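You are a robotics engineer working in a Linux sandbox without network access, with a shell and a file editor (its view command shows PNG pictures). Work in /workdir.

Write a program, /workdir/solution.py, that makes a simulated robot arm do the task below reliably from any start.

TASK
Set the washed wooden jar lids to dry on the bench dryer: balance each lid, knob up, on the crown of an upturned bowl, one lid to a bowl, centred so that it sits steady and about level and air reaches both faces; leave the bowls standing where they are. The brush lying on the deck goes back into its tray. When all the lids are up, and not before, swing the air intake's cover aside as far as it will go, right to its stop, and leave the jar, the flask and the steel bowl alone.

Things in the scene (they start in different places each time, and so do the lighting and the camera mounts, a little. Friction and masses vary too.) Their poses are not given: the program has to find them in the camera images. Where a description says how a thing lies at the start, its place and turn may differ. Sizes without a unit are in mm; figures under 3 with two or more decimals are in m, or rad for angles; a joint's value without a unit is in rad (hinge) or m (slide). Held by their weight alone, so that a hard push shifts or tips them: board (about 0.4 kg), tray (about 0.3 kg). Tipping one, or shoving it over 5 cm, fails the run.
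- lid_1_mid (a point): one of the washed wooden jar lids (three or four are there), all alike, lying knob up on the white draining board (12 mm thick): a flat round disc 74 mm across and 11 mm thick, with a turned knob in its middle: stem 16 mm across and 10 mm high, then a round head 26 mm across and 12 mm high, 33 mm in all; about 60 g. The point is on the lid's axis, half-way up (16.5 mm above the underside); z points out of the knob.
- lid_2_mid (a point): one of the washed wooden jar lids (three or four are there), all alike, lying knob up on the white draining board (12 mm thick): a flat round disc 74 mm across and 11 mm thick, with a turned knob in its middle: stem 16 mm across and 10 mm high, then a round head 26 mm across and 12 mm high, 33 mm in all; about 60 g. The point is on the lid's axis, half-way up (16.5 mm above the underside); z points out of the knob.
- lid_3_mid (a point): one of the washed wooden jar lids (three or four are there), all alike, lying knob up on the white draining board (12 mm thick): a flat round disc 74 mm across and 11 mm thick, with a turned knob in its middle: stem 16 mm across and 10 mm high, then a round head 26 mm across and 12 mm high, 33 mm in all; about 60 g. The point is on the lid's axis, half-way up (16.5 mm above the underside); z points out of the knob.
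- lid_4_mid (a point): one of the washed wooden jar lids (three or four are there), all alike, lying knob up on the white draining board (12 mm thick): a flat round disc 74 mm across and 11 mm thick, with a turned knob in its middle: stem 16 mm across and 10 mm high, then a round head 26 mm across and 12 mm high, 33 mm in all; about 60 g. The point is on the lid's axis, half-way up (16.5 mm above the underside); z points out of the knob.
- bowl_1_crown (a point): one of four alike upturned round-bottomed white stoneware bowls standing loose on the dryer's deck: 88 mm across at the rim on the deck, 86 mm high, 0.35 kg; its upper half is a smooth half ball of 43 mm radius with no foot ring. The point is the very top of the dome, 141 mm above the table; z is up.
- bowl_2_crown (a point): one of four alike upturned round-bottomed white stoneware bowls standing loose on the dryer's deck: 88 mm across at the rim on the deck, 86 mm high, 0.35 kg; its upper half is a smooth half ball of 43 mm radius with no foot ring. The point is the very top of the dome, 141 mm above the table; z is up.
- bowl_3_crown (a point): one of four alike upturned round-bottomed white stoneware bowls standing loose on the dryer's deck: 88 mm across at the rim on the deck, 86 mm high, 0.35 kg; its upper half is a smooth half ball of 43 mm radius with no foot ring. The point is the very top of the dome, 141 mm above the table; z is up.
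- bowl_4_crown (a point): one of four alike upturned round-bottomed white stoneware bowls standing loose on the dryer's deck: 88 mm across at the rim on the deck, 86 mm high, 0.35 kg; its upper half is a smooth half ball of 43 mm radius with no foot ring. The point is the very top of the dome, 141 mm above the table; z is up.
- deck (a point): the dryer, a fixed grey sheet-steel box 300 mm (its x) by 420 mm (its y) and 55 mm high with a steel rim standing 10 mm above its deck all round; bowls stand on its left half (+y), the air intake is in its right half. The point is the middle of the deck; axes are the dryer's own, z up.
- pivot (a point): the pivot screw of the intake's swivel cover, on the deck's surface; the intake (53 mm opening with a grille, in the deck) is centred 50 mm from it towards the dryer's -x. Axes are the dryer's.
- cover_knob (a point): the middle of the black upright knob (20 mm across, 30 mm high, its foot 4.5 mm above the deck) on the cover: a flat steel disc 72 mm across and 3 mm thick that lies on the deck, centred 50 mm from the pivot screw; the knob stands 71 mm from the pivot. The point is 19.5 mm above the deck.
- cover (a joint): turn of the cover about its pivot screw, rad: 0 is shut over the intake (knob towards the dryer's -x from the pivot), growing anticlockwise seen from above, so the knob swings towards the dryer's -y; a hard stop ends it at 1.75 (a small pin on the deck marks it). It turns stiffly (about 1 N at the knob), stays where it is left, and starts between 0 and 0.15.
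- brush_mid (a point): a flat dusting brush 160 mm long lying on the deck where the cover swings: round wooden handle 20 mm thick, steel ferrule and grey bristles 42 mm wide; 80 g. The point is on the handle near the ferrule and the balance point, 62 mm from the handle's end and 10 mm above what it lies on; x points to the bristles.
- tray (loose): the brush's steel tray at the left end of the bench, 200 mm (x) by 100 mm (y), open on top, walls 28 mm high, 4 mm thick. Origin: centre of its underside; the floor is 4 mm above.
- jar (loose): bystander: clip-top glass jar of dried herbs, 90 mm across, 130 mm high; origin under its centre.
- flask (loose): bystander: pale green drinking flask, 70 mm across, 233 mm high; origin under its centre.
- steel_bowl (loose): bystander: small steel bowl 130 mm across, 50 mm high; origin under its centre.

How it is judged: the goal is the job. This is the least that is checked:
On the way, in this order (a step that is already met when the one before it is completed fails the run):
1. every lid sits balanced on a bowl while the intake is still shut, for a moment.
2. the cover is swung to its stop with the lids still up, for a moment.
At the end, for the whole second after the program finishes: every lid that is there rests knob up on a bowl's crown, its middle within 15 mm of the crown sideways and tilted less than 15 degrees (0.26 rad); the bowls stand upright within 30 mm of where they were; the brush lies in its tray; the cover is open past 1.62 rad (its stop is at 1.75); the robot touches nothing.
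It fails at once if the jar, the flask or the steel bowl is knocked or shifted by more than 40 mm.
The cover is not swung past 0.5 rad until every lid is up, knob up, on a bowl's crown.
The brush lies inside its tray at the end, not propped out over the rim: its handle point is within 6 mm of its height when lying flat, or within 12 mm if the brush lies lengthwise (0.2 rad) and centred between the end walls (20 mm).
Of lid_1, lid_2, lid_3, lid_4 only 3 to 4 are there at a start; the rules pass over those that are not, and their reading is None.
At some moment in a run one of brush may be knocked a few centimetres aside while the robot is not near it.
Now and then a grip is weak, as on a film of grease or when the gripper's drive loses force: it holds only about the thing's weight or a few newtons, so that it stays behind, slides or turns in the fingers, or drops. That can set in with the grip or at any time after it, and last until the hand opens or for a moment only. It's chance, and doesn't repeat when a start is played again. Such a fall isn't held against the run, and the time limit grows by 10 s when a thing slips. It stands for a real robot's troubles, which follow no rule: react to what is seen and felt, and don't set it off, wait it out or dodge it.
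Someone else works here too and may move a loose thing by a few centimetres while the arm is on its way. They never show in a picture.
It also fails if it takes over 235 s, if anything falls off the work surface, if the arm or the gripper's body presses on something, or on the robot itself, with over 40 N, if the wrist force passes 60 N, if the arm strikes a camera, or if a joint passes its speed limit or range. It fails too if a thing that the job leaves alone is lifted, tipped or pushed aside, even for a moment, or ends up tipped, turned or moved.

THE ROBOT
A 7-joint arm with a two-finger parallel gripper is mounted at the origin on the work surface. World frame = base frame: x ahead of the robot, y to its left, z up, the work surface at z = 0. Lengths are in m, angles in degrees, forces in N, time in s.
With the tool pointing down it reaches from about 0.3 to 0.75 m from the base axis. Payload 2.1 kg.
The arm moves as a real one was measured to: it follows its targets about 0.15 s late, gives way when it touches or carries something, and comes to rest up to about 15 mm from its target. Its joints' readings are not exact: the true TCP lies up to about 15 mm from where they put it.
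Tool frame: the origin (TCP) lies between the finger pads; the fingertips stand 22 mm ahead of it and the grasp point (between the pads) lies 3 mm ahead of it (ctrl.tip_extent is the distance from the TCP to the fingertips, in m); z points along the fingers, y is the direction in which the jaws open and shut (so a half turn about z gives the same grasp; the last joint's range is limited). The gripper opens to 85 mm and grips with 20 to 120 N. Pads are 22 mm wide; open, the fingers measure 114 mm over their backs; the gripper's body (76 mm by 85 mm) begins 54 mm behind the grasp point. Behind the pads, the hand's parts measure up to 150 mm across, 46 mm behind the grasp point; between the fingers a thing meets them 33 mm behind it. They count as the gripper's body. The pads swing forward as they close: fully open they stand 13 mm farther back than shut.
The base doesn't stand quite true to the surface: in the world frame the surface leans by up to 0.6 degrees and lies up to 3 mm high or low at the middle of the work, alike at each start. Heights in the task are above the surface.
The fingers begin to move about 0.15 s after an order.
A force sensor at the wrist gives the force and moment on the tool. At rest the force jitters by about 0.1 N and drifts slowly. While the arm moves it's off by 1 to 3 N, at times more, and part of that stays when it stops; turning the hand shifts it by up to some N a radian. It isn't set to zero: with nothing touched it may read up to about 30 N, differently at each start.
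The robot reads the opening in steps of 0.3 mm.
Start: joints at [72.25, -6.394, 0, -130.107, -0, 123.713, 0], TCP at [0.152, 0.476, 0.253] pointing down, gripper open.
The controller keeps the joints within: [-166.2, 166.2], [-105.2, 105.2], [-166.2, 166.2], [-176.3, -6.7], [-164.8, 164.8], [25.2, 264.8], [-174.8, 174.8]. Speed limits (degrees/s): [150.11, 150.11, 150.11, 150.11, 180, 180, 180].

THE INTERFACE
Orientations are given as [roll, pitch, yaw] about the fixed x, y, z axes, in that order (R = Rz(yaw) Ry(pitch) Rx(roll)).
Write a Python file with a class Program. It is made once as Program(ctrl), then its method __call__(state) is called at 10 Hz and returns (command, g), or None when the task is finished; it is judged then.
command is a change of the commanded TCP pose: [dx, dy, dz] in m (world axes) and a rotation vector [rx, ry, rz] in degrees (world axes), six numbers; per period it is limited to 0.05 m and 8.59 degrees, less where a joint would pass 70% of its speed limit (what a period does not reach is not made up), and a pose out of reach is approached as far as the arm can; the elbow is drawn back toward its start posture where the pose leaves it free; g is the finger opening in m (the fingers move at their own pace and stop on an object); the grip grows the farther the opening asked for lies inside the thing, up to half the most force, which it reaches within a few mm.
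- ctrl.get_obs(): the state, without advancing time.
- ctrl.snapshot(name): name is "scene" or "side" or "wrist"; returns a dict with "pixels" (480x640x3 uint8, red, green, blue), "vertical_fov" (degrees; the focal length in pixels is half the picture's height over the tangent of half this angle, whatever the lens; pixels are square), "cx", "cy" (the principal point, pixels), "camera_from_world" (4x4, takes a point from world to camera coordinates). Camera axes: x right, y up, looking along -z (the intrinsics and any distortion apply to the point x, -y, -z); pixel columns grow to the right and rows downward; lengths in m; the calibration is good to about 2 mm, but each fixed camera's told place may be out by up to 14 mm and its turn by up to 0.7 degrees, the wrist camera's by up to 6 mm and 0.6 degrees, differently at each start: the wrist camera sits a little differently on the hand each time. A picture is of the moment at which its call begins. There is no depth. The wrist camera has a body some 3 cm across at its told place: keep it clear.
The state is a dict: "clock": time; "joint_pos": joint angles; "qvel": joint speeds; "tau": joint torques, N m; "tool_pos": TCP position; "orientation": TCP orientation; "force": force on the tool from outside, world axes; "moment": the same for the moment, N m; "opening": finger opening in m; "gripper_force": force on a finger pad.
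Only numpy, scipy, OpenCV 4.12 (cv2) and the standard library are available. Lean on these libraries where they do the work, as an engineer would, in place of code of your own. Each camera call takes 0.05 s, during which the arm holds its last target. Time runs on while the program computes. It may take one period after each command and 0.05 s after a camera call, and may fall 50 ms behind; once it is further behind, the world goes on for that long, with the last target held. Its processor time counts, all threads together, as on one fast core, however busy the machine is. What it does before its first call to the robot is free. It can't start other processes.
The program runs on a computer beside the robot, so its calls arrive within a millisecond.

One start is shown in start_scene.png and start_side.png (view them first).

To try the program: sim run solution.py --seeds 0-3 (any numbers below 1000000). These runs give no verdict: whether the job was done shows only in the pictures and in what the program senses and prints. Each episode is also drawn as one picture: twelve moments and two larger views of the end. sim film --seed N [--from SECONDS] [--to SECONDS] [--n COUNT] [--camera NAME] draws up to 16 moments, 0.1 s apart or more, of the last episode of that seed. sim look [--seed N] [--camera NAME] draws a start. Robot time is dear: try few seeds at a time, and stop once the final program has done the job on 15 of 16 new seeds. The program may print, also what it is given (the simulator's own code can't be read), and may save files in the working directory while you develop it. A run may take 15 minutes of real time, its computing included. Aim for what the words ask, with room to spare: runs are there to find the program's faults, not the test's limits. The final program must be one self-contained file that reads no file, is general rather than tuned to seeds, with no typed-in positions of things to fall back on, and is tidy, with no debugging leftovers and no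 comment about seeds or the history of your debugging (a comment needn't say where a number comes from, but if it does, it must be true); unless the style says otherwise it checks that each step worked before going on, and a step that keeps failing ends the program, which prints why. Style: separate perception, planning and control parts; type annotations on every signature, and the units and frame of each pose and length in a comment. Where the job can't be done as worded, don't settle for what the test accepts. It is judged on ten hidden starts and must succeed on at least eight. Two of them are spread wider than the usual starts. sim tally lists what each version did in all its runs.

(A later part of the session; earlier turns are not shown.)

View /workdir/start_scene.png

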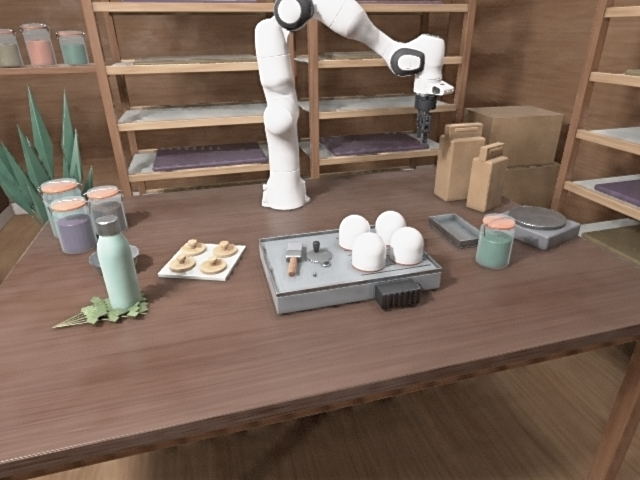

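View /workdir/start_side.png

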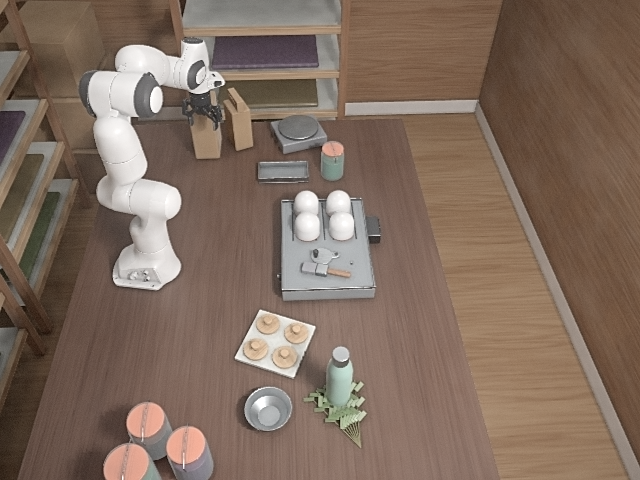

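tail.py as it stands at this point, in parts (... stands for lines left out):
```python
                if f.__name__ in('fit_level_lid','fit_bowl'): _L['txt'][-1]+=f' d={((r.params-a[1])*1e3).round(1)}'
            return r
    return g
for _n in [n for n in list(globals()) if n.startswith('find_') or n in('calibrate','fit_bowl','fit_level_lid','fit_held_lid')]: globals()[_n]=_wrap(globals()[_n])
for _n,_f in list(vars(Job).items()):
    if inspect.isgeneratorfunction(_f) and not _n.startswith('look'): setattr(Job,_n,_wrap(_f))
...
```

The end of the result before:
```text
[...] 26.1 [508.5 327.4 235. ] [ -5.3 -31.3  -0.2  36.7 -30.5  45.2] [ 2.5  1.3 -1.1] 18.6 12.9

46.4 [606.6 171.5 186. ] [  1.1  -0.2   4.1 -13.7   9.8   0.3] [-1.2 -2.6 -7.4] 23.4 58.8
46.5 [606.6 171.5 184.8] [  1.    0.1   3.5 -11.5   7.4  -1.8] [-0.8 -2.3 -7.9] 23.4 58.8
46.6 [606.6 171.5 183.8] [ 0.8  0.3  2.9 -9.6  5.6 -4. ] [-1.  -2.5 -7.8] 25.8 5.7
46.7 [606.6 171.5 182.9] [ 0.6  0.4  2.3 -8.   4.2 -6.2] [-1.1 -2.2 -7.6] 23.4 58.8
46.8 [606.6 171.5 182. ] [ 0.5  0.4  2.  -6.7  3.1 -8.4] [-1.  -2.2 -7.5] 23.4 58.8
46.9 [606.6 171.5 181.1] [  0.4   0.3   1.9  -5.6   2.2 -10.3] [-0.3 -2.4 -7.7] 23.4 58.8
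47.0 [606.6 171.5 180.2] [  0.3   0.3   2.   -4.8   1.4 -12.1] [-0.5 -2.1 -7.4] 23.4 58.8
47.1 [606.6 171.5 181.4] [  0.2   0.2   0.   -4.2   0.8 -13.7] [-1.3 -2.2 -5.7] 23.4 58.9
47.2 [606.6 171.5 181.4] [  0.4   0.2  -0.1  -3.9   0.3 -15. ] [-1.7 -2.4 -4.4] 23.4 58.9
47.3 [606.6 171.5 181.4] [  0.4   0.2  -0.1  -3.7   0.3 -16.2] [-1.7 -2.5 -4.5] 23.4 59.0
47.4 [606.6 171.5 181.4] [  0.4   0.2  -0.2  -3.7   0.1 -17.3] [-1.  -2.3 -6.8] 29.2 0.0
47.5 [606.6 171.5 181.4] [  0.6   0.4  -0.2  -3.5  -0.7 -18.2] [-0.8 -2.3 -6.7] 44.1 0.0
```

```bash
cd /workdir; cp solution.py v1.py; python3 - <<'E'
from ed import Ed
with Ed() as e:
    e.r("import least_squares","import differential_evolution, least_squares")
    e.r("FLASK_RADIUS, FLASK_TOP_Z = 0.035, 0.233\n","FLASK_SIZE, JAR_SIZE, STEEL_BOWL_SIZE = (0.035, 0.233), (0.045, 0.130), (0.065, 0.050)  # radius, height\n")
    e.r("int(spacing / self.cell), floor, -1)","int(spacing / self.cell), floor - 1, -1)")
    e.r('''def forward_kinematics(''','''def ring_about(axes: Array, count: int) -> Array:
    """Unit vectors spread evenly around each unit axis, square to it; shape (..., count, 3)."""
    across = unit(np.cross(axes, [1.0, 0.013, 0.007]))
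    return spokes(count)[:, :2] @ np.stack([across, np.cross(axes, across)], axis=-2)


def angle_between(first: Array, second: Array) -> float:
    """Angle (rad) between two unit vectors."""
    return float(np.arccos(np.clip(first @ second, -1, 1)))


def forward_kinematics(''')
    e.cut("    def yellowness","    @cached_property",'''    def yellowness(self) -> Array:
        """High on the lids' pale wood, about zero on both the red-brown table and grey things."""
        return cv2.GaussianBlur(self._contrast(1, 2) + 0.55 * self._contrast(1, 0), (0, 0), 1.3)

''')
    e.cut("    def greenness","    @cached_property",'''    def pale_green(self) -> Array:
        """1 where the colour is that of the flask or the jar, else 0."""
        return np.float32((self._contrast(1, 0) > 0.025) & (np.abs(self._contrast(1, 2) - 0.05) < 0.04))

    @cached_property
    def not_table(self) -> Array:
        """From 0 on the table's wood to 1 on grey or white things."""
        wood = max(float(np.percentile(self.warmth[self.clear > 0], 75)), 0.05)
        return np.clip(1.3 - 1.6 * self.warmth / wood, 0, 1)

''')
    e.cut("    @cached_property\n    def clear","def fingertip_reach",'''    def outside(self, *bodies: Array) -> Array:
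        """1 where the view is not covered by the convex hull of a body's points (m, bench frame)."""
        covered = np.zeros(self.picture.pixels.shape[:2], np.uint8)
        for body in bodies:
            pixels = self.project(body)
            if np.abs(pixels).max() < 1e4:
                cv2.fillConvexPoly(covered, cv2.convexHull(pixels.astype(np.int32)), 1)
        return 1 - cv2.dilate(covered, np.ones((5, 5))).astype(np.float32)

    @cached_property
    def clear(self) -> Array:
        """1 where the gripper does not block the view, else 0."""
        pad, tip = self.picture.opening / 2, fingertip_reach(self.picture.opening)
        profile = ((pad, tip), (pad + 0.013, tip), (pad, tip - 0.05), (pad + 0.024, tip - 0.05))
        finger = np.array([(x, y, z) for x in (-0.012, 0.012) for y, z in profile])  # m, tool frame
        clear = self.outside(transform(self.tool, finger), transform(self.tool, finger * [1, -1, 1]))
        knuckles = self.project(transform(self.tool, [-0.012, 0, tip - 0.047]))
        clear[int(knuckles[1]):] = 0
        return clear


''')
    # steel boxes
    e.r("allowed: Callable[[Array], Array]) -> Optional[Array]:","allowed: Callable[[Array], Array], clear: Optional[Array] = None) -> Optional[Array]:")
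    e.r("may be its centre.\n","may be its centre; clear masks what else blocks the view.\n")
    e.cut("    top = TopView(view, at_height(view.tool[:3, 3], rim_z)","    permitted","""    top = TopView(view, at_height(view.tool[:3, 3], rim_z), 0.2 + half.max(), 0.004, clear)
    steel = top.image(view.not_table, unseen=0.4)
""")
    e.r("half.sum() / 25)","half.sum() / 40)")
    e.r("(12, 6, 3))\n    return fit.params[:3] if fit.good(0.5, 0.5)","(12, 6, 3), clear=clear)\n    return fit.params[:3] if fit.good(0.25, 0.5)")
    e.r("half_width: float, cell: float) -> None:","half_width: float, cell: float,\n                 clear: Optional[Array] = None) -> None:")
    e.r("sample(view.clear, self.pixels)","sample(view.clear if clear is None else clear, self.pixels)")
    e.r("    across = unit(np.cross(sight, [1.0, 0, 0]))\n","")
    e.r("    ring = spokes(90)[:, :2] @ np.array([across, np.cross(sight, across)])\n    normals = ring *","    normals = ring_about(sight, 90) *")
    e.cut("def fit_bowl","def along_sight","")
    e.r("    bowls: list[Array] = []\n    for guess","    clear = view.clear * (1 - cv2.dilate(cv2.erode(view.lid_wood, np.ones((5, 5))), np.ones((9, 9))))\n    bowls: list[Array] = []\n    for guess")
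    e.r("fit = fit_bowl(view, guess, height_spread=0.02)","fit = fit_outline(view, view.creaminess, lambda p: bowl_outline(p, view.eye), guess,\n                              [0.02] * 3, clear=clear)")
    e.r("if (fit.good(0.7, 0.55) and abs(fit.params[2] - DOME_Z) < 0.03\n","bare = sample(clear, view.project(at_height(centre, CROWN_Z)[None, None])).item() > 0.5\n            if (bare and fit.good(0.65, 0.55) and abs(fit.params[2] - DOME_Z) < 0.03\n")
    e.r("of the bowls in plain view","of the bare bowls in plain view")
    e.cut("def disc_outline","def cover_outline",'''def lid_surface(lid: Lid) -> Array:
    """Points (m, bench frame) that span a lid's disc and the top of its knob."""
    rings = [(radius, z) for radius in (LID_RADIUS, 0.028, 0.019) for z in (0, LID_THICKNESS)]
    return np.vstack([lid.centre + z * lid.axis + radius * ring_about(lid.axis, 24)
                      for radius, z in (*rings, (LID_HEAD_RADIUS, LID_HEIGHT))])


def disc_outline(middles: Array, axes: Array, eye: Array, count: int = 72) -> Outline:
    """Silhouettes, seen from eye, of lid discs with the given middles and axes (m, bench frame)."""
    normals = ring_about(axes, count)
    middles, axes = middles[..., None, :], axes[..., None, :]
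    points = middles + LID_RADIUS * normals
    side = -np.sign(np.sum((eye - points) * normals, -1) * np.sum((eye - middles) * axes, -1))
    return points + side[..., None] * axes * LID_THICKNESS / 2, normals


def fit_level_lid(view: View, guess: Array, height_spread: float = 0.0002) -> Fit:
    """Fit the middle of a level lid's underside (m, bench frame)."""
    return fit_outline(view, view.yellowness,
                       lambda p: disc_outline(p + UP * LID_THICKNESS / 2, UP, view.eye),
                       guess, [0.02, 0.02, height_spread], (14, 6, 4), min_step=0.005)


def lid_spots(view: View, z: float, known: Sequence[Array] = ()) -> list[Array]:
    """Bench points (m) at height z on lid-sized patches of lid wood, outside the known bodies."""
    top = TopView(view, at_height(view.eye, z), 0.45, 0.002, view.clear * view.outside(*known))
    wood = cv2.medianBlur(np.uint8(top.image(view.lid_wood) > 0.5), 5)
    _, labels, stats, _ = cv2.connectedComponentsWithStats(wood)
    area = stats[:, cv2.CC_STAT_AREA] * top.cell ** 2 / (np.pi * LID_RADIUS ** 2)  # in lids
    wood[((area < 0.15) | (area > 4.5))[labels]] = 0
    return top.peaks(cv2.distanceTransform(wood, cv2.DIST_L2, 5) * top.cell, 0.006, 0.055)


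def find_level_lids(view: View, z: float) -> list[Array]:
    """Underside centres (m, bench frame) of the lids that lie about level at height z (m)."""
    lids: list[Array] = []
    for spot in lid_spots(view, z + LID_THICKNESS / 2):
        fit = fit_level_lid(view, at_height(spot, z), height_spread=0.02)
        centre = along_sight(view, fit.params, z)
        if (fit.good(0.7, 0.65) and abs(fit.params[2] - z) < 0.035
                and all(flat_distance(centre, other) > LID_RADIUS for other in lids)):
            lids.append(centre)
    return lids


def lid_evidence(view: View, middles: Array, axes: Array) -> tuple[Array, Array]:
    """Scores of supposed lids (disc middles and axes; m, bench frame): for shape, and for a knob."""
    def drop(channel: Array, points: Array, normals: Array, step: float) -> Array:
        pixels = view.project(points)
        offsets = step * unit(view.project(points + 1e-3 * normals) - pixels)
        return sample(channel, pixels - offsets) - sample(channel, pixels + offsets)

    points, normals = disc_outline(middles, axes, view.eye, 24)
    outward = np.cross(np.cross(axes[:, None], normals), view.eye - points)
    outward = unit(outward * np.sum(outward * (points - middles[:, None]), -1, keepdims=True))
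    border = np.mean([drop(view.lid_wood, points, outward, step) for step in (1.5, 4, 9)], axis=(0, 2))
    normals = ring_about(axes, 24)
    head = (middles + (LID_HEIGHT - LID_THICKNESS / 2) * axes)[:, None]
    filled = sample(view.lid_wood, view.project(head + 0.008 * normals[:, ::3])).mean(axis=1)
    rim = head + LID_HEAD_RADIUS * normals
    edge = np.clip(drop(view.brightness, rim, normals, 1.5) / 0.04, -1, 1).mean(axis=1)
    facing = np.sum(unit(view.eye - middles) * axes, axis=1) > 0.5
    return 0.8 * border + 0.2 * filled, facing * (edge - 0.4)


def find_lid(views: Sequence[View], near: Array) -> Optional[Lid]:
    """A lid lying any way up around a bench point (m), from two or more views."""
    def lids(x: Array, axis: Array) -> tuple[Array, Array]:
        turns = Rotation.from_rotvec(x[3:].T @ ring_about(axis, 4)[:2])
        return x[:3].T, turns.apply(axis)

    def search(middle: Array, reach: ArrayLike, axis: Array, lean: float,
               knob_weight: float) -> tuple[float, Array, Array]:
        def cost(x: Array) -> Array:
            shape, knob = np.mean([lid_evidence(view, *lids(x, axis)) for view in views], axis=0)
            return -shape - knob_weight * knob

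        bounds = [*zip(middle - reach, middle + reach), (-lean, lean), (-lean, lean)]
        best = differential_evolution(cost, bounds, popsize=20, maxiter=45, tol=0.003, seed=0,
                                      recombination=0.9, polish=False, vectorized=True,
                                      updating="deferred")
        return -best.fun, *lids(best.x, axis)

    rough = [search(at_height(near, 0.08), [0.045, 0.045, 0.08], axis, 0.9, 0.0)
             for axis in (UP, *unit(spokes(3) + 0.3 * UP))]
    _, middle, axis = max(rough, key=lambda found: found[0])
    score, middle, axis = max((search(middle, [0.004, 0.004, 0.008], sign * axis, 0.25, 0.3)
                               for sign in (1, -1)), key=lambda found: found[0])
    return Lid(middle - axis * LID_THICKNESS / 2, axis) if score > 0.45 else None


class Brush(NamedTuple):
    placement: Array  # of its middle, heading to the bristles
    z: float  # height of its middle (m, bench frame)


def brush_outline() -> Outline:
    """Outline (m) of the brush in its own frame: origin at its middle, x to the bristles."""
    end, neck = BRUSH_LENGTH / 2, HANDLE_LENGTH - BRUSH_LENGTH / 2
    half = np.array([(end, BRUSH_WIDTH / 2), (neck, BRUSH_WIDTH / 2 - 0.001),
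                     (neck, HANDLE_RADIUS), (-end, HANDLE_RADIUS)])
    return polygon_outline(np.vstack([half, half[::-1] * [1, -1]]), 0.004)


def handle_is_at(view: View, brush: Brush) -> bool:
    """Whether the view shows the brush's handle where it is thought to be."""
    points, normals = brush_outline()
    handle = points[:, 0] < HANDLE_LENGTH - BRUSH_LENGTH / 2 - 0.002
    fit = fit_outline(view, cv2.GaussianBlur(view.warmth, (0, 0), 1.3),
                      lambda p: moved_outline(placed(p, brush.z), (points[handle], normals[handle])),
                      brush.placement, [0.01, 0.01, 0.05], (9, 6), min_step=0.01, slack=3.0)
    return fit.good(0.05, 0.5) and flat_distance(fit.params, brush.placement) < 0.007


def find_brush(view: View, near: Array, floor_z: Callable[[Array], float]) -> Optional[Brush]:
    """The brush around a bench point (m); floor_z gives the height (m) of what lies below a point."""
    top = TopView(view, at_height(near, floor_z(near) + HANDLE_RADIUS), 0.3, 0.002)
    ridge = cv2.morphologyEx(cv2.blur(top.image(view.warmth), (2, 2)), cv2.MORPH_TOPHAT,
                             cv2.getStructuringElement(cv2.MORPH_ELLIPSE, (19, 19)))
    shape = brush_outline()
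    found = []
    for mask in (ridge > 0.06, ridge > 0.11, ridge > 0.18, top.image(view.yellowness) > 0.035):
        contours, _ = cv2.findContours(np.uint8(mask), cv2.RETR_LIST, cv2.CHAIN_APPROX_SIMPLE)
        for (column, row), sides, degrees in map(cv2.minAreaRect, contours):
            if not (0.055 < max(sides) * top.cell < 0.115 and 0.012 < min(sides) * top.cell < 0.034):
                continue
            spot = top.points[round(row), round(column)]
            headings = np.radians(degrees + 90 * (sides[1] > sides[0]) + np.array([0, 180]))
            # It lies on the floor or, less likely, on top of something: (lift, spread, handicap).
            for heading, (lift, spread, handicap) in product(headings, ((0, 0.002, 0), (0.06, 0.03, 0.15))):
                handle = along_sight(view, spot, floor_z(spot) + HANDLE_RADIUS + lift)
                middle = transform(placed(np.r_[handle[:2], heading]),
                                   [(BRUSH_LENGTH - HANDLE_LENGTH) / 2, 0, 0])
                fit = fit_outline(view, view.steeliness, lambda p: moved_outline(placed(p, p[3]), shape),
                                  [*middle[:2], heading, handle[2]], [0.01, 0.01, 0.1, spread],
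                                  (6, 4, 3), signed=False)
                if fit.good(0.7, 0.55):
                    found.append((fit.support * fit.seen - handicap, *fit.params))
    if not found:
        return None
    _, *placement, z = max(found)
    return Brush(np.array(placement), z)


''')
    e.r("from functools import cached_property\n","from functools import cached_property\nfrom itertools import product\n")
    e.r("signed: bool = True, clear: Optional[Array] = None) -> Fit:","signed: bool = True, slack: float = 1.5, clear: Optional[Array] = None) -> Fit:")
    e.r("(np.abs(misses) < 1.5)","(np.abs(misses) < slack)")
    e.r("may plausibly lie from its start.\n","may plausibly lie from its start.\n    An outline point within slack (pixels) of its edge counts as support.\n")
    e.cut("def find_flask","# ====",'''def find_green_cylinder(views: Sequence[View], near: Array, size: tuple[float, float]) -> list[Array]:
    """The foot (m, bench frame) of the flask or jar (radius, height) around a bench point, if seen."""
    green, seen = 0.0, 0.0
    for view, z in product(views, np.linspace(0.1, 0.65, 6) * size[1]):
        top = TopView(view, at_height(near, z), 0.35, 0.005)
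        green, seen = green + top.image(view.pale_green), seen + top.clear
    score = cv2.GaussianBlur(green / (seen + 1), (0, 0), size[0] / 2 / top.cell)
    return [at_height(peak, 0.0) for peak in top.peaks(score, 0.35, 0.1)[:1]]


def find_steel_bowl(view: View, near: Array) -> list[Array]:
    """The foot (m, bench frame) of the steel bowl around a bench point, if seen."""
    radius, height = STEEL_BOWL_SIZE
    top = TopView(view, at_height(near, height), 0.33, 0.004)
    score = top.match(top.image(view.not_table, unseen=0.5),
                      lambda xy: radius - np.linalg.norm(xy, axis=2), radius)
    return [at_height(peak, 0.0) for peak in top.peaks(score, 0.45, 0.1)[:1]]


''')
    # ---------------- planning
    e.cut("class Post(","def hand_down",'''class Grasp(NamedTuple):
    pose: Array  # TCP pose (m, bench frame)
    width: float  # of the thing between the pads (m)

    @property
    def opening(self) -> float:
        """Finger opening (m) with which the thing is approached and let go."""
        return min(self.width + JAW_MARGIN, MAX_OPENING)


''')
    e.r("TIP = 0.022  #","MAX_OPENING = 0.085  # m\nTIP = 0.022  #")
    e.r("(opening / 0.085)","(opening / MAX_OPENING)")
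    e.cut("def overhead","def viewpoint",'''def overhead(pose: Array) -> Array:
    """A TCP pose (m, bench frame) taken straight to travel height, or higher if the hand leans."""
    return displaced(pose, UP * (TRAVEL_Z + 0.1 * (1 + pose[2, 2]) - pose[2, 3]))


''')
    e.cut("def clearance(","def brush_release",'''def cylinder_surface(centre: Array, radius: float, bottom: float, top: float) -> Array:
    """Points (m, bench frame) on the wall and top of an upright cylinder."""
    rings = [(radius, z) for z in np.arange(top, bottom, -0.012)] + [(radius / 2, top)]
    return np.vstack([at_height(centre, z) + r * spokes(24) for r, z in rings])


def bowl_surface(dome: Array) -> Array:
    """Points (m, bench frame) on a bowl with the given dome centre."""
    cap = [dome + DOME_RADIUS * (np.cos(rise) * spokes(24) + np.sin(rise) * UP)
           for rise in np.linspace(0.25, 1.4, 6)]
    return np.vstack([cylinder_surface(dome, BOWL_RADIUS, DECK_Z, DOME_Z), *cap])


def box_surface(placement: Array, size: tuple[float, float], floor_z: float, rim_z: float) -> Array:
    """Points (m, bench frame) on the walls and floor of the dryer or the tray."""
    half = np.array(size) / 2
    walls, _ = polygon_outline(half * [[1, -1], [1, 1], [-1, 1], [-1, -1]], 0.012)
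    floor = [(x, y, floor_z) for x, y in product(*(np.arange(-h, h, 0.012) for h in half))]
    return transform(placed(placement),
                     np.vstack([floor, *(walls + UP * z for z in np.arange(rim_z, 0, -0.02))]))


def room_for(grasp: Grasp, obstacles: Array) -> float:
    """Least gap of the open hand to the table and to obstacle points (m, bench frame).

    Each part's gap is a share of the gap wanted for it: 0 is a collision and 1 is ample.
    """
    pad, tip = grasp.opening / 2, fingertip_reach(grasp.width)
    parts = (  # two opposite corners (m, tool frame) and the gap wanted (m)
        ((-0.011, pad, -0.03), (0.011, pad + 0.013, tip), 0.003),  # finger
        ((-0.011, -pad - 0.013, -0.03), (0.011, -pad, tip), 0.003),  # finger
        ((-0.02, -0.075, -0.09), (0.02, 0.075, -0.03), 0.03),  # linkage
        ((-0.04, -0.045, -0.16), (0.04, 0.045, -0.05), 0.03),  # body
        ((-0.095, -0.005, -0.15), (0.0, 0.05, -0.098), 0.03),  # camera
        ((-0.06, -0.07, -0.33), (0.095, 0.07, -0.16), 0.03))  # wrist
    points = transform(np.linalg.inv(grasp.pose), obstacles)
    points = points[(np.abs(points[:, :2]).max(axis=1) < 0.125) & (points[:, 2] < 0.03)]
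    room = 1.0
    for low, high, wanted in parts:
        gaps = np.linalg.norm(points - np.clip(points, low, high), axis=1)
        above_table = transform(grasp.pose, list(product(*zip(low, high))))[:, 2].min()
        room = min(room, gaps.min(initial=above_table) / wanted)
    return room


def within_reach(pose: Array) -> bool:
    """Whether the wrist's place and turn for a TCP pose (m, bench frame) suit the arm."""
    wrist = transform(pose, -UP * LINKS[-1][1])
    lean = angle_between(pose[:3, 2], -UP)
    upright = displaced(pose, np.zeros(3), unit(np.cross(pose[:3, 2], -UP)) * lean)
    turn = abs(yaw_of(upright) - np.arctan2(wrist[1], wrist[0]))
    return 0.28 + 0.06 * lean < np.hypot(*wrist[:2]) < 0.78 and turn < WRIST_RANGE - 0.9 * lean


def best_grasp(options: Sequence[tuple[float, Grasp]], obstacles: Array) -> Grasp:
    """Of (cost, grasp) options, the reachable one that best trades its cost against room."""
    best, best_merit = None, -np.inf
    for cost, grasp in sorted(options, key=lambda option: option[0]):
        if 1 - cost <= best_merit:
            break
        room = room_for(grasp, obstacles) if within_reach(grasp.pose) else 0.0
        if room > 0.05 and room - cost > best_merit:
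            best, best_merit = grasp, room - cost
    if best is None:
        raise StepFailed(f"the hand has no room to work at {np.round(options[0][1].pose[:3, 3], 3)} m")
    return best


def knob_up_grasp(lid: Lid, obstacles: Array) -> Grasp:
    """The grasp for carrying a lid: along its axis, with the pads on the head of its knob."""
    lean = unit(np.cross(UP, lid.axis)) * angle_between(UP, lid.axis)
    position = lid.centre + LID_GRIP * lid.axis
    return best_grasp([(0.1 * abs(yaw), Grasp(displaced(hand_down(position, yaw), np.zeros(3), lean),
                                              2 * LID_HEAD_RADIUS))
                       for yaw in np.radians(np.arange(-120, 121, 15))], obstacles)


def righting_grasp(lid: Lid, obstacles: Array) -> Grasp:
    """A grasp on a fallen lid (by its knob, across its disc or on its edge) that lets it be righted."""
    middle = lid.centre + lid.axis * LID_THICKNESS / 2
    holds = []  # point between the pads (m, bench frame), jaw direction, finger direction, width (m)
    for radial in ring_about(lid.axis, 24):
        for jaws in (lid.axis, -lid.axis):
            holds.append((middle + (LID_RADIUS - 0.009) * radial, jaws, -radial, LID_THICKNESS))
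        for pitch in np.radians(np.arange(-160, 161, 10)):
            fingers = Rotation.from_rotvec(radial * pitch).apply(-lid.axis)
            holds.append((middle, radial, fingers, 2 * LID_RADIUS))
            if abs(pitch) < 1.8:
                holds.append((lid.centre + lid.axis * (LID_HEIGHT - 0.006), radial, fingers,
                              2 * LID_HEAD_RADIUS))
    options = []
    for point, jaws, fingers, width in holds:
        lean = angle_between(fingers, -UP)
        if lean < MAX_LEAN + 0.05:
            pose = make_pose(point - fingers * (fingertip_reach(width) - 0.008))
            pose[:3, :3] = np.column_stack([np.cross(jaws, fingers), jaws, fingers])
            askew = angle_between(-fingers, lid.axis)
            cost = 0.2 * (lean + askew) + 2 * max(0.0, askew - MAX_LEAN - 0.7)
            options.append((cost, Grasp(pose, width)))
    return best_grasp(options, obstacles)


def righting_release(lid: Lid, grasp: Grasp, site: Array, obstacles: Array) -> Grasp:
    """Where to let go of a gripped lid so that it settles knob up on a bench point (m)."""
    to_tool = np.linalg.inv(grasp.pose)
    surface, axis = transform(to_tool, lid_surface(lid)), to_tool[:3, :3] @ lid.axis
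    askew = angle_between(axis, -UP)
    options = []
    for yaw, lean in product(np.radians(np.arange(-150, 151, 15)), np.linspace(0, min(askew, MAX_LEAN), 5)):
        pose = hand_down(np.zeros(3), yaw)
        pose = displaced(pose, np.zeros(3), unit(np.cross(pose[:3, :3] @ axis, UP)) * lean)
        points = transform(pose, surface)
        pose[:3, 3] = site - at_height(points.mean(axis=0), points[:, 2].min() - 0.002)
        cost = 0.05 * abs(yaw) + 0.2 * (askew - lean) + 3 * max(0.0, askew - lean - 0.7)
        options.append((cost, Grasp(pose, grasp.width)))
    return best_grasp(options, obstacles)


def brush_grasp(brush: Brush, obstacles: Array) -> Grasp:
    """The grasp across the handle at the balance point, the fingertips just off the floor."""
    options = []
    for along, turn in product((0.0, -0.015, -0.03), (0, np.pi)):
        position = transform(placed(brush.placement, brush.z),
                             [BRUSH_GRIP + along, 0, TIP - HANDLE_RADIUS + 0.003])
        yaw = wrap(brush.placement[2] + turn)
        options.append((0.1 * abs(yaw) - 30 * along, Grasp(hand_down(position, yaw), 2 * HANDLE_RADIUS)))
    return best_grasp(options, obstacles[obstacles[:, 2] > brush.z + 0.005])


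''')
    e.r("CENTRED = ","MAX_LEAN = np.radians(60)  # of the fingers from the vertical\nCENTRED = ")
    e.cut("def knob_grasp","def swung",'''def cover_grasp(cover: Array, obstacles: Array) -> Grasp:
    """The grasp on the upper half of the cover's knob that leaves the wrist room to turn."""
    position = transform(placed(cover), [KNOB_ARM, 0, KNOB_TOP_Z - 0.017 + TIP])
    return best_grasp([(0.1 * abs(yaw - 0.5), Grasp(hand_down(position, yaw), 2 * KNOB_RADIUS))
                       for yaw in np.radians(np.arange(0, 111, 5))], obstacles)


''')
    # ---------------- control
    e.r("0.15 * np.clip(lag[3:], -0.03, 0.03)]","0.3 * np.clip(lag[3:], -0.02, 0.02)]")
    e.r("speed, patience = 0.001, patience - 1","speed, patience = 0.003, patience - 1")
    e.r("0.0, 0.0, 20\n","0.0, 0.0, 10\n")
    e.r("        return (yield from self.move(goal, abort=abort))\n","""        return (yield from self.move(goal, abort=abort))

    def settle(self) -> Steps:
        \"\"\"Let the arm catch up; if it stays far off, start afresh from where it is and return False.\"\"\"
        yield from self.wait(0.3)
        for _ in range(8):
            yield self.step(self.goal)
            error = pose_change(self.pose, self.goal)
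            if np.linalg.norm(error[:3]) < 0.015 and np.linalg.norm(error[3:]) < 0.08:
                return True
        self.goal, self._trim = self.pose, np.zeros(6)
        self._goals.extend([self.goal] * 3)
        self._commanded = forward_kinematics(np.radians(self.state["joint_pos"]))
        return False
""")
    # ---------------- job
    e.cut("class Job:","class Program:",'''class Job:
    """What is known of the scene, and the steps that change it."""

    def __init__(self, ctrl: Any, arm: Arm) -> None:
        self.ctrl, self.arm = ctrl, arm
        self.deck = self.tray = self.cover = np.full(3, np.nan)  # placements, set by the survey
        self.brush = Brush(np.full(3, np.nan), np.nan)  # as last seen
        self.bowls: list[Array] = []  # dome centres (m, bench frame), in the order they are filled
        self.capped: set[int] = set()  # indices of the bowls that carry a lid
        self.waiting: list[Array] = []  # undersides of the lids not yet touched (m, bench frame)
        self.lid_count = 0
        self.bystanders: list[Array] = []  # surface points (m, bench frame)

    def run(self) -> Steps:
        yield from self.survey()
        yield from self.stow_brush(self.on_deck(0, -DECK_SIZE[1] / 4))
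        yield from self.set_lids()
        yield from self.open_cover()
        yield from self.stow_brush(self.tray)
        yield from self.set_lids()
        print(f"Done: {self.lid_count} lids are up, the brush is in its tray, the cover is at its stop.")

    def snap(self) -> View:
        return View(take_picture(self.ctrl), self.arm.calibration)

    def look_from(self, pose: Array) -> Steps:
        """Go to a TCP pose (m, bench frame) and return the view from it."""
        for _ in range(3):
            if (yield from self.arm.travel(pose)) and (yield from self.arm.settle()):
                return self.snap()
        raise StepFailed(f"the arm cannot get to {np.round(pose[:3, 3], 3)} m")

    def look_at(self, target: Array, yaw: float = 0.0) -> Steps:
        """Return a view of a bench point (m) from above travel height."""
        return (yield from self.look_from(viewpoint(target, 0.4 - target[2], yaw)))

    def on_deck(self, x: float, y: float) -> Array:
        """The bench point (m) of a place on the deck, given in the dryer's frame (m)."""
        return transform(placed(self.deck, DECK_Z), [x, y, 0])

    def floor_z(self, point: Array) -> float:
        """Height (m, bench frame) of the deck, tray or table under a bench point."""
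        for placement, size, z in ((self.deck, DECK_SIZE, DECK_Z), (self.tray, TRAY_SIZE, TRAY_FLOOR_Z)):
            if np.all(np.abs(local_xy(placement, point)) < np.array(size) / 2):
                return z
        return 0.0

    def known_lids(self) -> list[Array]:
        """Surface points (m, bench frame) of each lid that is up or still waits on the board."""
        crowns = [at_height(self.bowls[index], CROWN_Z) for index in self.capped]
        return [lid_surface(Lid(centre, UP)) for centre in crowns + self.waiting]

    def obstacles(self, with_knob: bool = True) -> Array:
        """Surface points (m, bench frame) that the hand has to keep clear of."""
        knob = cylinder_surface(transform(placed(self.cover), [KNOB_ARM, 0, 0]),
                                KNOB_RADIUS, DECK_Z, KNOB_TOP_Z)
        return np.vstack([box_surface(self.deck, DECK_SIZE, DECK_Z, DECK_RIM_Z),
                          box_surface(self.tray, TRAY_SIZE, TRAY_FLOOR_Z, TRAY_RIM_Z),
                          *map(bowl_surface, self.bowls), *self.known_lids(), *self.bystanders,
                          *[knob] * with_knob])

    # ---- Survey ----

    def locate_deck(self, view: View) -> None:
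        deck = find_steel_box(view, DECK_SIZE, DECK_RIM_Z, lambda points: points[..., 0] > 0)
        if deck is None:
            raise StepFailed("the dryer is not to be seen")
        self.deck = deck

    def locate_tray(self, view: View, clear: Optional[Array] = None) -> bool:
        """Update the tray's placement if the view shows it: left of the dryer, near its last place."""
        def allowed(points: Array) -> Array:
            left = transform(np.linalg.inv(placed(self.deck)), points)[..., 1] > DECK_SIZE[1] / 2
            return left & ~(np.linalg.norm(points[..., :2] - self.tray[:2], axis=2) > 0.08)

        tray = find_steel_box(view, TRAY_SIZE, TRAY_RIM_Z, allowed, clear)
        if tray is not None:
            self.tray = tray
        return tray is not None

    def locate_bowls(self, view: View) -> set[int]:
        """Update the bare bowls that the view shows, and return their indices."""
        seen = set()
        for bowl in find_bowls(view, self.deck):
            gaps = [flat_distance(bowl, known) for known in self.bowls]
            if min(gaps) < 0.06:
                seen.add(int(np.argmin(gaps)))
                self.bowls[int(np.argmin(gaps))] = bowl
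        return seen

    def survey(self) -> Steps:
        """Look over the bench, calibrate on the bowls and lids, and locate everything."""
        left = yield from self.look_from(hand_down(SEARCH_LEFT))
        middle = yield from self.look_from(hand_down(SEARCH_MIDDLE))
        self.locate_deck(middle)
        bowls = find_bowls(middle, self.deck)
        if not bowls:
            raise StepFailed("no bowl is to be seen on the dryer")
        around = []
        for pose in calibration_viewpoints(np.mean(bowls, axis=0)):
            around.append((yield from self.look_from(pose)))
        right = yield from self.look_from(hand_down(SEARCH_RIGHT))
        lids = find_level_lids(right, BOARD_Z)
        if not lids:
            raise StepFailed("no lid is to be seen on the board")
        board = yield from self.look_at(np.mean(lids, axis=0), 0.6)
        calibration, error = calibrate(
            [(view, find_bowls(view, self.deck)) for view in (middle, *around, left)]
            + [(view, find_level_lids(view, BOARD_Z)) for view in (board, right, middle)])
        if error > 0.6:
            raise StepFailed(f"the calibration leaves an error of {error:.1f} pixels")
        self.arm.recalibrate(calibration)
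        self.map_bench(*(View(view.picture, calibration) for view in (left, middle, right, board, *around)))
        intake_half = self.on_deck(0, -DECK_SIZE[1] / 4)
        for yaw in (0.0, 0.8):
            view = yield from self.look_at(intake_half, yaw)
            cover = find_cover(view, intake_half, 0.11, self.deck[2] + np.pi + np.array([0, 0.07, 0.14, 0.21]))
            if cover is not None:
                self.cover = cover
                return
        raise StepFailed("the intake's cover is not to be seen")

    def map_bench(self, left: View, middle: View, right: View, board: View, *around: View) -> None:
        """Locate the dryer, tray, lids, bowls and bystanders in the survey's calibrated views."""
        self.locate_deck(middle)
        if not any(self.locate_tray(view) for view in (left, middle, *around)):
            raise StepFailed("the tray is not to be seen")
        self.waiting = distinct(lid for view in (board, right) for lid in find_level_lids(view, BOARD_Z))
        self.bowls = distinct(bowl for view in (*around, middle) for bowl in find_bowls(view, self.deck))
        self.lid_count = len(self.waiting)
        if not 3 <= self.lid_count <= len(self.bowls):
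            raise StepFailed(f"{self.lid_count} lids and {len(self.bowls)} bowls were found")
        source = np.mean(self.waiting, axis=0)
        self.waiting.sort(key=lambda lid: flat_distance(lid, self.deck))
        self.bowls.sort(key=lambda bowl: -flat_distance(bowl, source))
        for feet, (radius, height) in (
                (find_green_cylinder((right, board), source, FLASK_SIZE), FLASK_SIZE),
                (find_green_cylinder((left, middle, *around), self.tray, JAR_SIZE), JAR_SIZE),
                (find_steel_bowl(right, source), STEEL_BOWL_SIZE)):
            self.bystanders += [cylinder_surface(foot, radius + 0.005, 0.0, height) for foot in feet]

    # ---- Picking up and letting go ----

    def pick(self, grasp: Grasp, still_there: Callable[[View], bool] = lambda view: True) -> Steps:
        """Take a last look from just short of a grasp, then grip; True if the thing is held."""
        arm = self.arm
        arm.jaws = grasp.opening
        standoff = grasp.pose @ make_pose(-UP * 0.032)
        if not ((yield from arm.travel(overhead(standoff))) and (yield from arm.move(standoff))
                and (yield from arm.settle()) and still_there(self.snap())):
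            return False
        short = yield from arm.approach(grasp.pose, touch=4.0)
        if short > 0.0005:
            yield from arm.move(arm.goal @ make_pose(-UP * 0.002))
        if short < 0.009 and (yield from arm.grip(grasp.width)):
            return True
        yield from self.let_go(grasp)
        return False

    def let_go(self, grasp: Grasp) -> Steps:
        """Open the fingers and draw them back gently."""
        yield from self.arm.set_jaws(grasp.opening)
        yield from self.arm.move(self.arm.goal @ make_pose(-UP * 0.028), 0.05)

    # ---- Brush ----

    def locate_brush(self, expected: Array) -> Steps:
        """Find the brush, looking first around a bench point (m) and then farther afield."""
        for place in (expected, self.tray, (self.deck + self.tray) / 2, self.cover,
                      self.on_deck(-0.12, -0.1), self.on_deck(0.12, -0.1)):
            target = at_height(place, self.floor_z(place))
            view = yield from self.look_at(target)
            if flat_distance(target, self.tray) < 0.15:
                self.locate_tray(view)
            brush = find_brush(view, target, self.floor_z)
            if brush is not None:
                self.brush = brush
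                return
        raise StepFailed("the brush is not to be seen")

    def stow_brush(self, expected: Array) -> Steps:
        """See to it that the brush, expected near a bench point (m), lies in its tray."""
        for _ in range(7):
            yield from self.locate_brush(expected)
            if brush_is_stowed(self.brush, self.tray):
                return
            yield from self.carry_brush()
            expected = self.arm.pose[:3, 3]
        raise StepFailed("the brush could not be laid in its tray")

    def carry_brush(self) -> Steps:
        """One try at taking the brush to the tray; it ends wherever the brush is lost."""
        arm, brush = self.arm, self.brush
        grasp = brush_grasp(brush, self.obstacles())
        body = transform(np.linalg.inv(grasp.pose) @ placed(brush.placement, brush.z),
                         brush_outline()[0])  # m, tool frame
        if not (yield from self.pick(grasp, lambda view: handle_is_at(view, brush))):
            return
        release = brush_release(brush, grasp.pose, self.tray)
        if not (yield from arm.travel(overhead(release))):
            return
        for height in (0.085, 0.04):
            yield from arm.settle()
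            view = self.snap()
            self.locate_tray(view, view.clear * view.outside(transform(view.tool, body)))
            release = brush_release(brush, grasp.pose, self.tray)
            if not (yield from arm.move(displaced(release, UP * height))):
                break
        else:
            yield from arm.approach(release, touch=2.5, overrun=0.003)
        yield from self.let_go(grasp)

    # ---- Lids ----

    def set_lids(self) -> Steps:
        """See to it that every lid is balanced on a bowl of its own."""
        last_held = self.arm.pose[:3, 3]  # m, bench frame
        at_bowls = bool(self.capped)
        for _ in range(self.lid_count + 10):
            askew = (yield from self.inspect_bowls()) if at_bowls else None
            if askew is None and len(self.capped) >= self.lid_count:
                return
            if askew is not None:
                lid = askew
            elif len(self.capped) + len(self.waiting) < self.lid_count:
                lid = yield from self.locate_stray_lid(last_held)
            else:
                lid = Lid(self.waiting.pop(0), UP)
            if lid is askew or lid.axis is UP:
                yield from self.carry_lid(lid)
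            else:
                grasp = righting_grasp(lid, self.obstacles())
                if (yield from self.pick(grasp)):
                    yield from self.set_down(lid, grasp)
            last_held = self.arm.pose[:3, 3]
            at_bowls = any(flat_distance(last_held, bowl) < 0.15 for bowl in self.bowls)
        raise StepFailed(f"only {len(self.capped)} of {self.lid_count} lids could be balanced")

    def inspect_bowls(self) -> Steps:
        """Note which bowls carry a lid; return one that sits off centre (not counted), or None."""
        view = yield from self.look_from(viewpoint(np.mean(self.bowls, axis=0), 0.36))
        self.locate_bowls(view)
        lids = {index: centre for centre in find_level_lids(view, CROWN_Z)
                for index, bowl in enumerate(self.bowls) if flat_distance(centre, bowl) < 0.02}
        self.capped = set(lids)
        for index, centre in lids.items():
            if flat_distance(centre, self.bowls[index]) > CENTRED:
                self.capped.remove(index)
                return Lid(centre, unit(centre - self.bowls[index]))
        return None

    def locate_stray_lid(self, near: Array) -> Steps:
        """Return a lid that fell or was moved, looking first around a bench point (m)."""
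        known = self.known_lids() + [transform(placed(self.brush.placement, self.brush.z),
                                               brush_outline()[0])]

        def spots(view: View, around: Array) -> list[Array]:
            found = [spot for spot in lid_spots(view, DECK_Z, known) if 0.25 < np.hypot(*spot[:2]) < 0.82]
            return sorted(found, key=lambda spot: flat_distance(spot, around))

        tried: list[Array] = []
        for pose in (viewpoint(at_height(near, 0.0), 0.48),
                     *map(hand_down, (SEARCH_MIDDLE, SEARCH_LEFT, SEARCH_RIGHT))):
            for spot in spots((yield from self.look_from(pose)), near)[:2]:
                if any(flat_distance(spot, other) < 0.06 for other in tried):
                    continue
                tried.append(spot)
                above = yield from self.look_at(spot)
                for better in spots(above, spot)[:1]:
                    views = [above]
                    for side in (-0.07, 0.07):
                        views.append((yield from self.look_at(better + [0, side, 0])))
                    lid = find_lid(views, better)
                    if lid is not None:
                        return self.levelled(lid)
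        raise StepFailed("a lid has gone astray and is not to be seen")

    def levelled(self, lid: Lid) -> Lid:
        """The lid made exactly level, if it is seen to lie flat and knob up on a known surface."""
        floor = min((self.floor_z(lid.centre), BOARD_Z, CROWN_Z), key=lambda z: abs(z - lid.centre[2]))
        if angle_between(lid.axis, UP) < 0.09 and abs(lid.centre[2] - floor) < 0.005:
            return Lid(at_height(lid.centre, floor), UP)
        return lid

    def set_down(self, lid: Lid, grasp: Grasp) -> Steps:
        """Lay a gripped lid knob up on the free corner of the deck, to be gripped afresh."""
        arm = self.arm
        site = self.on_deck(2 * LID_RADIUS - DECK_SIZE[0] / 2, 0.065 - DECK_SIZE[1] / 2)
        release = righting_release(lid, grasp, site, self.obstacles()).pose
        if ((yield from arm.travel(hand_down(at_height(site, TRAVEL_Z + 0.05))))
                and (yield from arm.move(overhead(release)))
                and (yield from arm.move(displaced(release, UP * 0.03)))):
            yield from arm.approach(release, touch=2.5, overrun=0.006)
        yield from self.let_go(grasp)

    def carry_lid(self, lid: Lid) -> Steps:
        """One try at balancing a knob-up lid on the next bare bowl; it ends where the lid is let go."""
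        arm = self.arm
        grasp = knob_up_grasp(lid, self.obstacles())

        def still_there(view: View) -> bool:
            fit = fit_level_lid(view, lid.centre)
            return fit.good(0.2, 0.4) and flat_distance(fit.params, lid.centre) < 0.004

        if not (yield from self.pick(grasp, still_there)):
            return
        for index in sorted(set(range(len(self.bowls))) - self.capped):
            if not (yield from arm.travel(overhead(viewpoint(self.bowls[index], 0.2)))):
                break
            yield from arm.settle()
            view = self.snap()
            in_hand = lid_in_hand(view)
            if in_hand is None:
                break
            if index in self.locate_bowls(view):
                release = hand_down(at_height(self.bowls[index], CROWN_Z)) @ make_pose(-in_hand)
                if not (yield from arm.move(overhead(release))):
                    break
                yield from arm.approach(release, touch=1.5, tolerance=0.001, overrun=0.008)
                yield from self.let_go(grasp)
                return
        if arm.holding:
            yield from self.set_down(lid, grasp)

    # ---- Cover ----

    def open_cover(self) -> Steps:
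        """Swing the cover to its stop, in as many strokes as the wrist needs."""
        pressed, yaw = False, 1.2
        for _ in range(7):
            target = transform(placed(np.r_[self.cover[:2], self.deck[2]], DECK_Z), [-0.03, -0.04, 0])
            view = yield from self.look_at(target, yaw)
            cover = find_cover(view, self.cover, 0.005, self.deck[2] + np.pi + np.arange(-0.1, 1.9, 0.04))
            if cover is None:
                yaw -= 0.4
                continue
            self.cover = cover
            left = COVER_STOP - cover_angle(cover, self.deck)
            if pressed and left < 0.04:
                return
            pressed = yield from self.swing_cover(left)
        raise StepFailed("the cover could not be swung to its stop")

    def swing_cover(self, left: float) -> Steps:
        """One stroke toward the stop, which is left (rad) away; True if it went on into the stop."""
        arm = self.arm
        grasp = cover_grasp(self.cover, self.obstacles(with_knob=False))
        if not (yield from self.pick(grasp)):
            return False
        end = min(left + 0.17, swing_room(grasp.pose, self.cover))  # the arm lags and gives way
        angle, blocked = 0.0, False
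        while angle < end and arm.holding and not blocked:
            near_stop = angle > left - 0.05
            angle += PERIOD * (0.15 if near_stop else min(0.55, 0.2 + 3 * angle))
            yield arm.step(swung(grasp.pose, self.cover, angle), trim=False)
            onward = unit(np.cross(UP, arm.pose[:3, 3] - at_height(self.cover, 0.0)))
            blocked = -arm.push @ onward > (8.0 if near_stop else 15.0)
        yield arm.step(swung(grasp.pose, self.cover, min(angle, left + 0.02)), trim=False)
        yield from self.let_go(grasp)
        return angle > left


''')
    e.r("def unit(",'''def distinct(points: Iterable[Array]) -> list[Array]:
    """Bench points (m) without those that repeat an earlier one."""
    kept: list[Array] = []
    for point in points:
        if all(flat_distance(point, other) > 0.05 for other in kept):
            kept.append(point)
    return kept


def unit(''')
    e.r("Generator, NamedTuple","Generator, Iterable, NamedTuple")
    e.r("""        centre = along_sight(view, fit.params, z)
        if (fit.good(0.7, 0.65) and abs(fit.params[2] - z) < 0.035
                and all(flat_distance(centre, other) > LID_RADIUS for other in lids)):
            lids.append(centre)
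    return lids
""",'''        if fit.good(0.7, 0.65) and abs(fit.params[2] - z) < 0.035:
            lids.append(along_sight(view, fit.params, z))
    return distinct(lids)


def lid_in_hand(view: View) -> Optional[Array]:
    """Middle of the gripped lid's underside (m, tool frame), or None if it does not hang square."""
    nominal = transform(view.tool, UP * LID_GRIP)
    fit = fit_level_lid(view, nominal, height_spread=0.01)
    if fit.params[2] > nominal[2] - 0.004:  # it has not slid, so its height is known more exactly
        fit = fit_level_lid(view, nominal)
    centre = transform(np.linalg.inv(view.tool), fit.params)
    return centre if fit.good(0.3, 0.5) and np.hypot(*centre[:2]) < 0.006 else None
''')
    e.r("""if (bare and fit.good(0.65, 0.55) and abs(fit.params[2] - DOME_Z) < 0.03
                    and all(flat_distance(centre, other) > 0.07 for other in bowls)):
                bowls.append(centre)
    return bowls""","""if bare and fit.good(0.65, 0.55) and abs(fit.params[2] - DOME_Z) < 0.03:
                bowls.append(centre)
    return distinct(bowls)""")
    e.r("LID_GRIP = 0.037  # TCP above the underside of a gripped lid (m)\n","")
    e.r("CAMERA_MOUNT = ","LID_GRIP = 0.037  # a carried lid's underside along tool z (m)\nCAMERA_MOUNT = ")
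    # the arm notices a lost load by itself
    e.cut("    def holds(","    def step(",'''    @property
    def holding(self) -> bool:
        """Whether the thing last gripped is still between the pads."""
        return self._load is not None and -0.007 < self.state["opening"] - self._load < 0.006

    def _just_dropped(self) -> bool:
        """True once, when the gripped thing has left the fingers."""
        if self._load is None or self.holding:
            return False
        self._load = None
        return True

''')
    e.r("        self._trim = np.zeros(6)  # int","        self._load: Optional[float] = None  # width (m) of the gripped thing\n        self._trim = np.zeros(6)  # int")
    e.t=e.t.replace(",\n                 abort: Callable[[], bool] = lambda: False","").replace(", abort: Callable[[], bool] = lambda: False","").replace(", abort=abort","").replace("abort()","self._just_dropped()")
    e.r("False if aborted or blocked.","False if blocked or the load fell.")
    e.r("; False if aborted.","; False if cut short.")
    e.r("        self.jaws = opening\n","        self.jaws, self._load = opening, None\n")
    e.r("self.set_jaws(width - 0.012)\n        return self.holds(width)","self.set_jaws(max(width - 0.012, 0.0))\n        self._load = width\n        return self.holding")
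    e.r('''    return displaced(pose, -pose[:3, :3] @ (CAMERA_MOUNT + distance * np.array([0.07, 0, 1])))''','''    pose = displaced(pose, -pose[:3, :3] @ (CAMERA_MOUNT + distance * np.array([0.07, 0, 1])))
    radius = np.hypot(*pose[:2, 3])
    pose[:2, 3] *= np.clip(radius, 0.32, 0.76) / radius
    return pose''')
E
sed -i "s/'fit_bowl','fit_level_lid','fit_held_lid'/'fit_level_lid','lid_in_hand','handle_is_at','righting_grasp','righting_release'/" tail.py
cat > a4.py <<'E'
from u import *
import time
for s in ['1a',2,3,4,5]:
    L=load(s);V=L['v'];J=L['job'];print('seed',s,[len(S.find_level_lids(V[i],.012)) for i in(1,6,7)],S.find_green_cylinder(V[6:8],J['board'],S.FLASK_SIZE),S.find_green_cylinder(V[:6],J['tray'],S.JAR_SIZE),S.find_steel_bowl(V[6],J['board']))
    B=np.array(J['bowls'])
    for i,v in enumerate(V):
        if .022<v.picture.opening<.026: print('  held',i,S.lid_in_hand(v),S.fit_level_lid(v,S.transform(v.tool,S.UP*.037))[1:],S.transform(np.linalg.inv(v.tool),S.fit_level_lid(v,S.transform(v.tool,S.UP*.037),.01)[0]))
        if .32<v.tool[2,3]<.345 and i>9: print('  up',i,[((l-B[np.linalg.norm(B-l,axis=1).argmin()])[:2]*1e3).round(1).tolist() for l in S.find_level_lids(v,S.CROWN_Z)])
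    b=S.find_brush(V[9],J['cover'],lambda p:.055);print(b,S.handle_is_at(V[10],b))
    for l in S.find_level_lids(V[7],.012)[:2]:
        t=time.time();print(l,S.find_lid(V[6:8],l+.01),time.time()-t)
L=load('1a');V=L['v']
for sp in S.lid_spots(V[30],.055): print(sp)
E
python3 a4.py
```

```text
seed 1a [4, 4, 4] [array([ 0.5709, -0.5086,  0.    ])] [array([0.642 , 0.4417, 0.    ])] [array([ 0.3829, -0.5186,  0.    ])]
  held 15 [ 0.0006 -0.0005  0.037 ] (0.4722222222222222, 0.9411764705882353) [ 0.0005 -0.0005  0.0363]
  up 16 [[-2.5, -0.0]]
  held 19 [ 0.0006 -0.0004  0.037 ] (0.4722222222222222, 0.9411764705882353) [ 0.0007 -0.0005  0.0379]
  up 20 [[-2.6, -0.2], [-0.4, -1.3]]
  held 23 None (0.4861111111111111, 0.34285714285714286) [-0.0002 -0.0001  0.0443]
  up 24 [[-2.7, -0.1]]
  held 29 None (0.4861111111111111, 0.45714285714285713) [-0.0039  0.0047  0.023 ]
  up 30 [[-2.6, -0.1]]
Brush(placement=array([ 0.5413, -0.0844,  6.2219]), z=np.float64(0.0658845435810381)) True
[ 0.4464 -0.3649  0.012 ] Lid(centre=array([ 0.4466, -0.3661,  0.0055]), axis=array([-0.0082,  0.0426,  0.9991])) 0.545562744140625
[ 0.4255 -0.276   0.012 ] Lid(centre=array([ 0.4245, -0.2741,  0.0062]), axis=array([ 0.0194, -0.0609,  0.998 ])) 0.5904793739318848
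seed 2 [2, 3, 3] [array([ 0.571 , -0.5094,  0.    ])] [array([0.6578, 0.4812, 0.    ])] [array([ 0.333 , -0.5494,  0.    ])]
  held 15 [ 0.0003 -0.0012  0.037 ] (0.4722222222222222, 0.8529411764705882) [ 0.0003 -0.0013  0.0374]
  up 16 [[-0.9, 0.4]]
  held 19 [-0.0005 -0.0013  0.037 ] (0.4722222222222222, 0.9705882352941176) [-0.0007 -0.0012  0.0357]
  up 20 [[-0.9, 0.6], [-0.7, -1.0]]
Brush(placement=array([ 0.5093, -0.1238,  6.1645]), z=np.float64(0.06540618482501924)) True
[ 0.3225 -0.3872  0.012 ] Lid(centre=array([ 0.3225, -0.3875,  0.0107]), axis=array([ 0.002 , -0.0484,  0.9988])) 0.5974009037017822
[ 0.404  -0.4413  0.012 ] Lid(centre=array([ 0.4017, -0.4393,  0.0235]), axis=array([ 0.377 , -0.2937, -0.8784])) 0.6584804058074951
seed 3 [4, 4, 4] [array([ 0.5602, -0.5278,  0.    ])] [array([0.6458, 0.4373, 0.    ])] [array([ 0.3972, -0.5668,  0.    ])]
  held 15 [-0.001 -0.001  0.037] (0.4722222222222222, 0.8529411764705882) [-0.0008 -0.0011  0.0379]
  up 16 [[-1.9, 0.2]]
  held 19 [ 0.0003 -0.0011  0.037 ] (0.4722222222222222, 0.9705882352941176) [-0.     -0.001   0.0351]
  up 20 [[-0.3, -0.2], [-1.8, 0.4]]
  held 23 [-0.0006 -0.0012  0.037 ] (0.4722222222222222, 0.8823529411764706) [-0.0005 -0.0012  0.0374]
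  up 24 [[-1.9, 0.2], [-3.6, -0.8], [-0.3, -0.3]]
  held 27 [-0.0004 -0.0011  0.037 ] (0.4861111111111111, 0.8285714285714286) [-0.0005 -0.0011  0.0362]
  up 28 [[-3.5, -0.8], [-1.8, 0.2], [-0.6, -0.1], [-0.3, -0.3]]
Brush(placement=array([ 0.5452, -0.1384,  0.0991]), z=np.float64(0.06612508359271589)) True
[ 0.339  -0.3736  0.012 ] Lid(centre=array([ 0.3381, -0.374 ,  0.0116]), axis=array([ 0.0214, -0.0963,  0.9951])) 0.5804665088653564
[ 0.4508 -0.2924  0.012 ] Lid(centre=array([ 0.4512, -0.2926,  0.0088]), axis=array([-0.0009, -0.0628,  0.998 ])) 0.5134749412536621
seed 4 [4, 4, 4] [array([ 0.5397, -0.4831,  0.    ])] [array([0.612 , 0.4358, 0.    ])] []
  held 15 [-0.0002 -0.0015  0.037 ] (0.4722222222222222, 0.9117647058823529) [-0.0001 -0.0016  0.0377]
  up 16 [[-2.6, -0.3]]
  held 19 [ 0.0003 -0.0015  0.037 ] (0.4583333333333333, 0.9696969696969697) [ 0.0004 -0.0016  0.0377]
  up 20 [[-2.4, -0.3], [1.1, -1.4]]
  held 23 [-0.0003 -0.0013  0.037 ] (0.4722222222222222, 0.8529411764705882) [ 0.0003 -0.0014  0.0407]
  up 24 [[-2.5, -0.3], [0.9, -1.4], [0.1, 0.0]]
  held 27 [ 0.0005 -0.0013  0.037 ] (0.4583333333333333, 0.9393939393939394) [ 0.0005 -0.0013  0.0372]
  up 28 [[-2.4, -0.2], [-1.6, -0.5], [0.8, -1.3], [0.1, -0.0]]
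Brush(placement=array([ 0.5897, -0.113 ,  6.0929]), z=np.float64(0.06563177165825915)) True
[ 0.4454 -0.4118  0.012 ] Lid(centre=array([ 0.4429, -0.4101,  0.0228]), axis=array([ 0.4294, -0.2082, -0.8788])) 0.5589804649353027
[ 0.4659 -0.3193  0.012 ] Lid(centre=array([ 0.4664, -0.3198,  0.009 ]), axis=array([-0.0085, -0.0429,  0.999 ])) 0.5038633346557617
seed 5 [3, 3, 3] [array([ 0.529, -0.507,  0.   ])] [array([0.6467, 0.4169, 0.    ])] [array([ 0.349, -0.599,  0.   ])]
  held 17 [-0.0015 -0.0011  0.0369] (0.4722222222222222, 0.7352941176470589) [-0.0018 -0.0007  0.0347]
  up 18 [[-2.1, -0.3]]
  held 23 [-0.0015 -0.0011  0.0369] (0.4722222222222222, 0.7941176470588235) [-0.0019 -0.0004  0.0336]
  up 24 [[-2.1, -0.3], [-1.6, -1.4]]
Brush(placement=array([ 0.4624, -0.0416,  4.7755]), z=np.float64(0.06411394055798884)) False
[ 0.4293 -0.3861  0.012 ] Lid(centre=array([ 0.4265, -0.384 ,  0.0196]), axis=array([ 0.3678, -0.4347, -0.822 ])) 0.6051578521728516
[ 0.3679 -0.2653  0.012 ] Lid(centre=array([ 0.3686, -0.2656,  0.007 ]), axis=array([-0.0795, -0.0543,  0.9954])) 0.570533037185669
[0.4102 0.1939 0.055 ]
```

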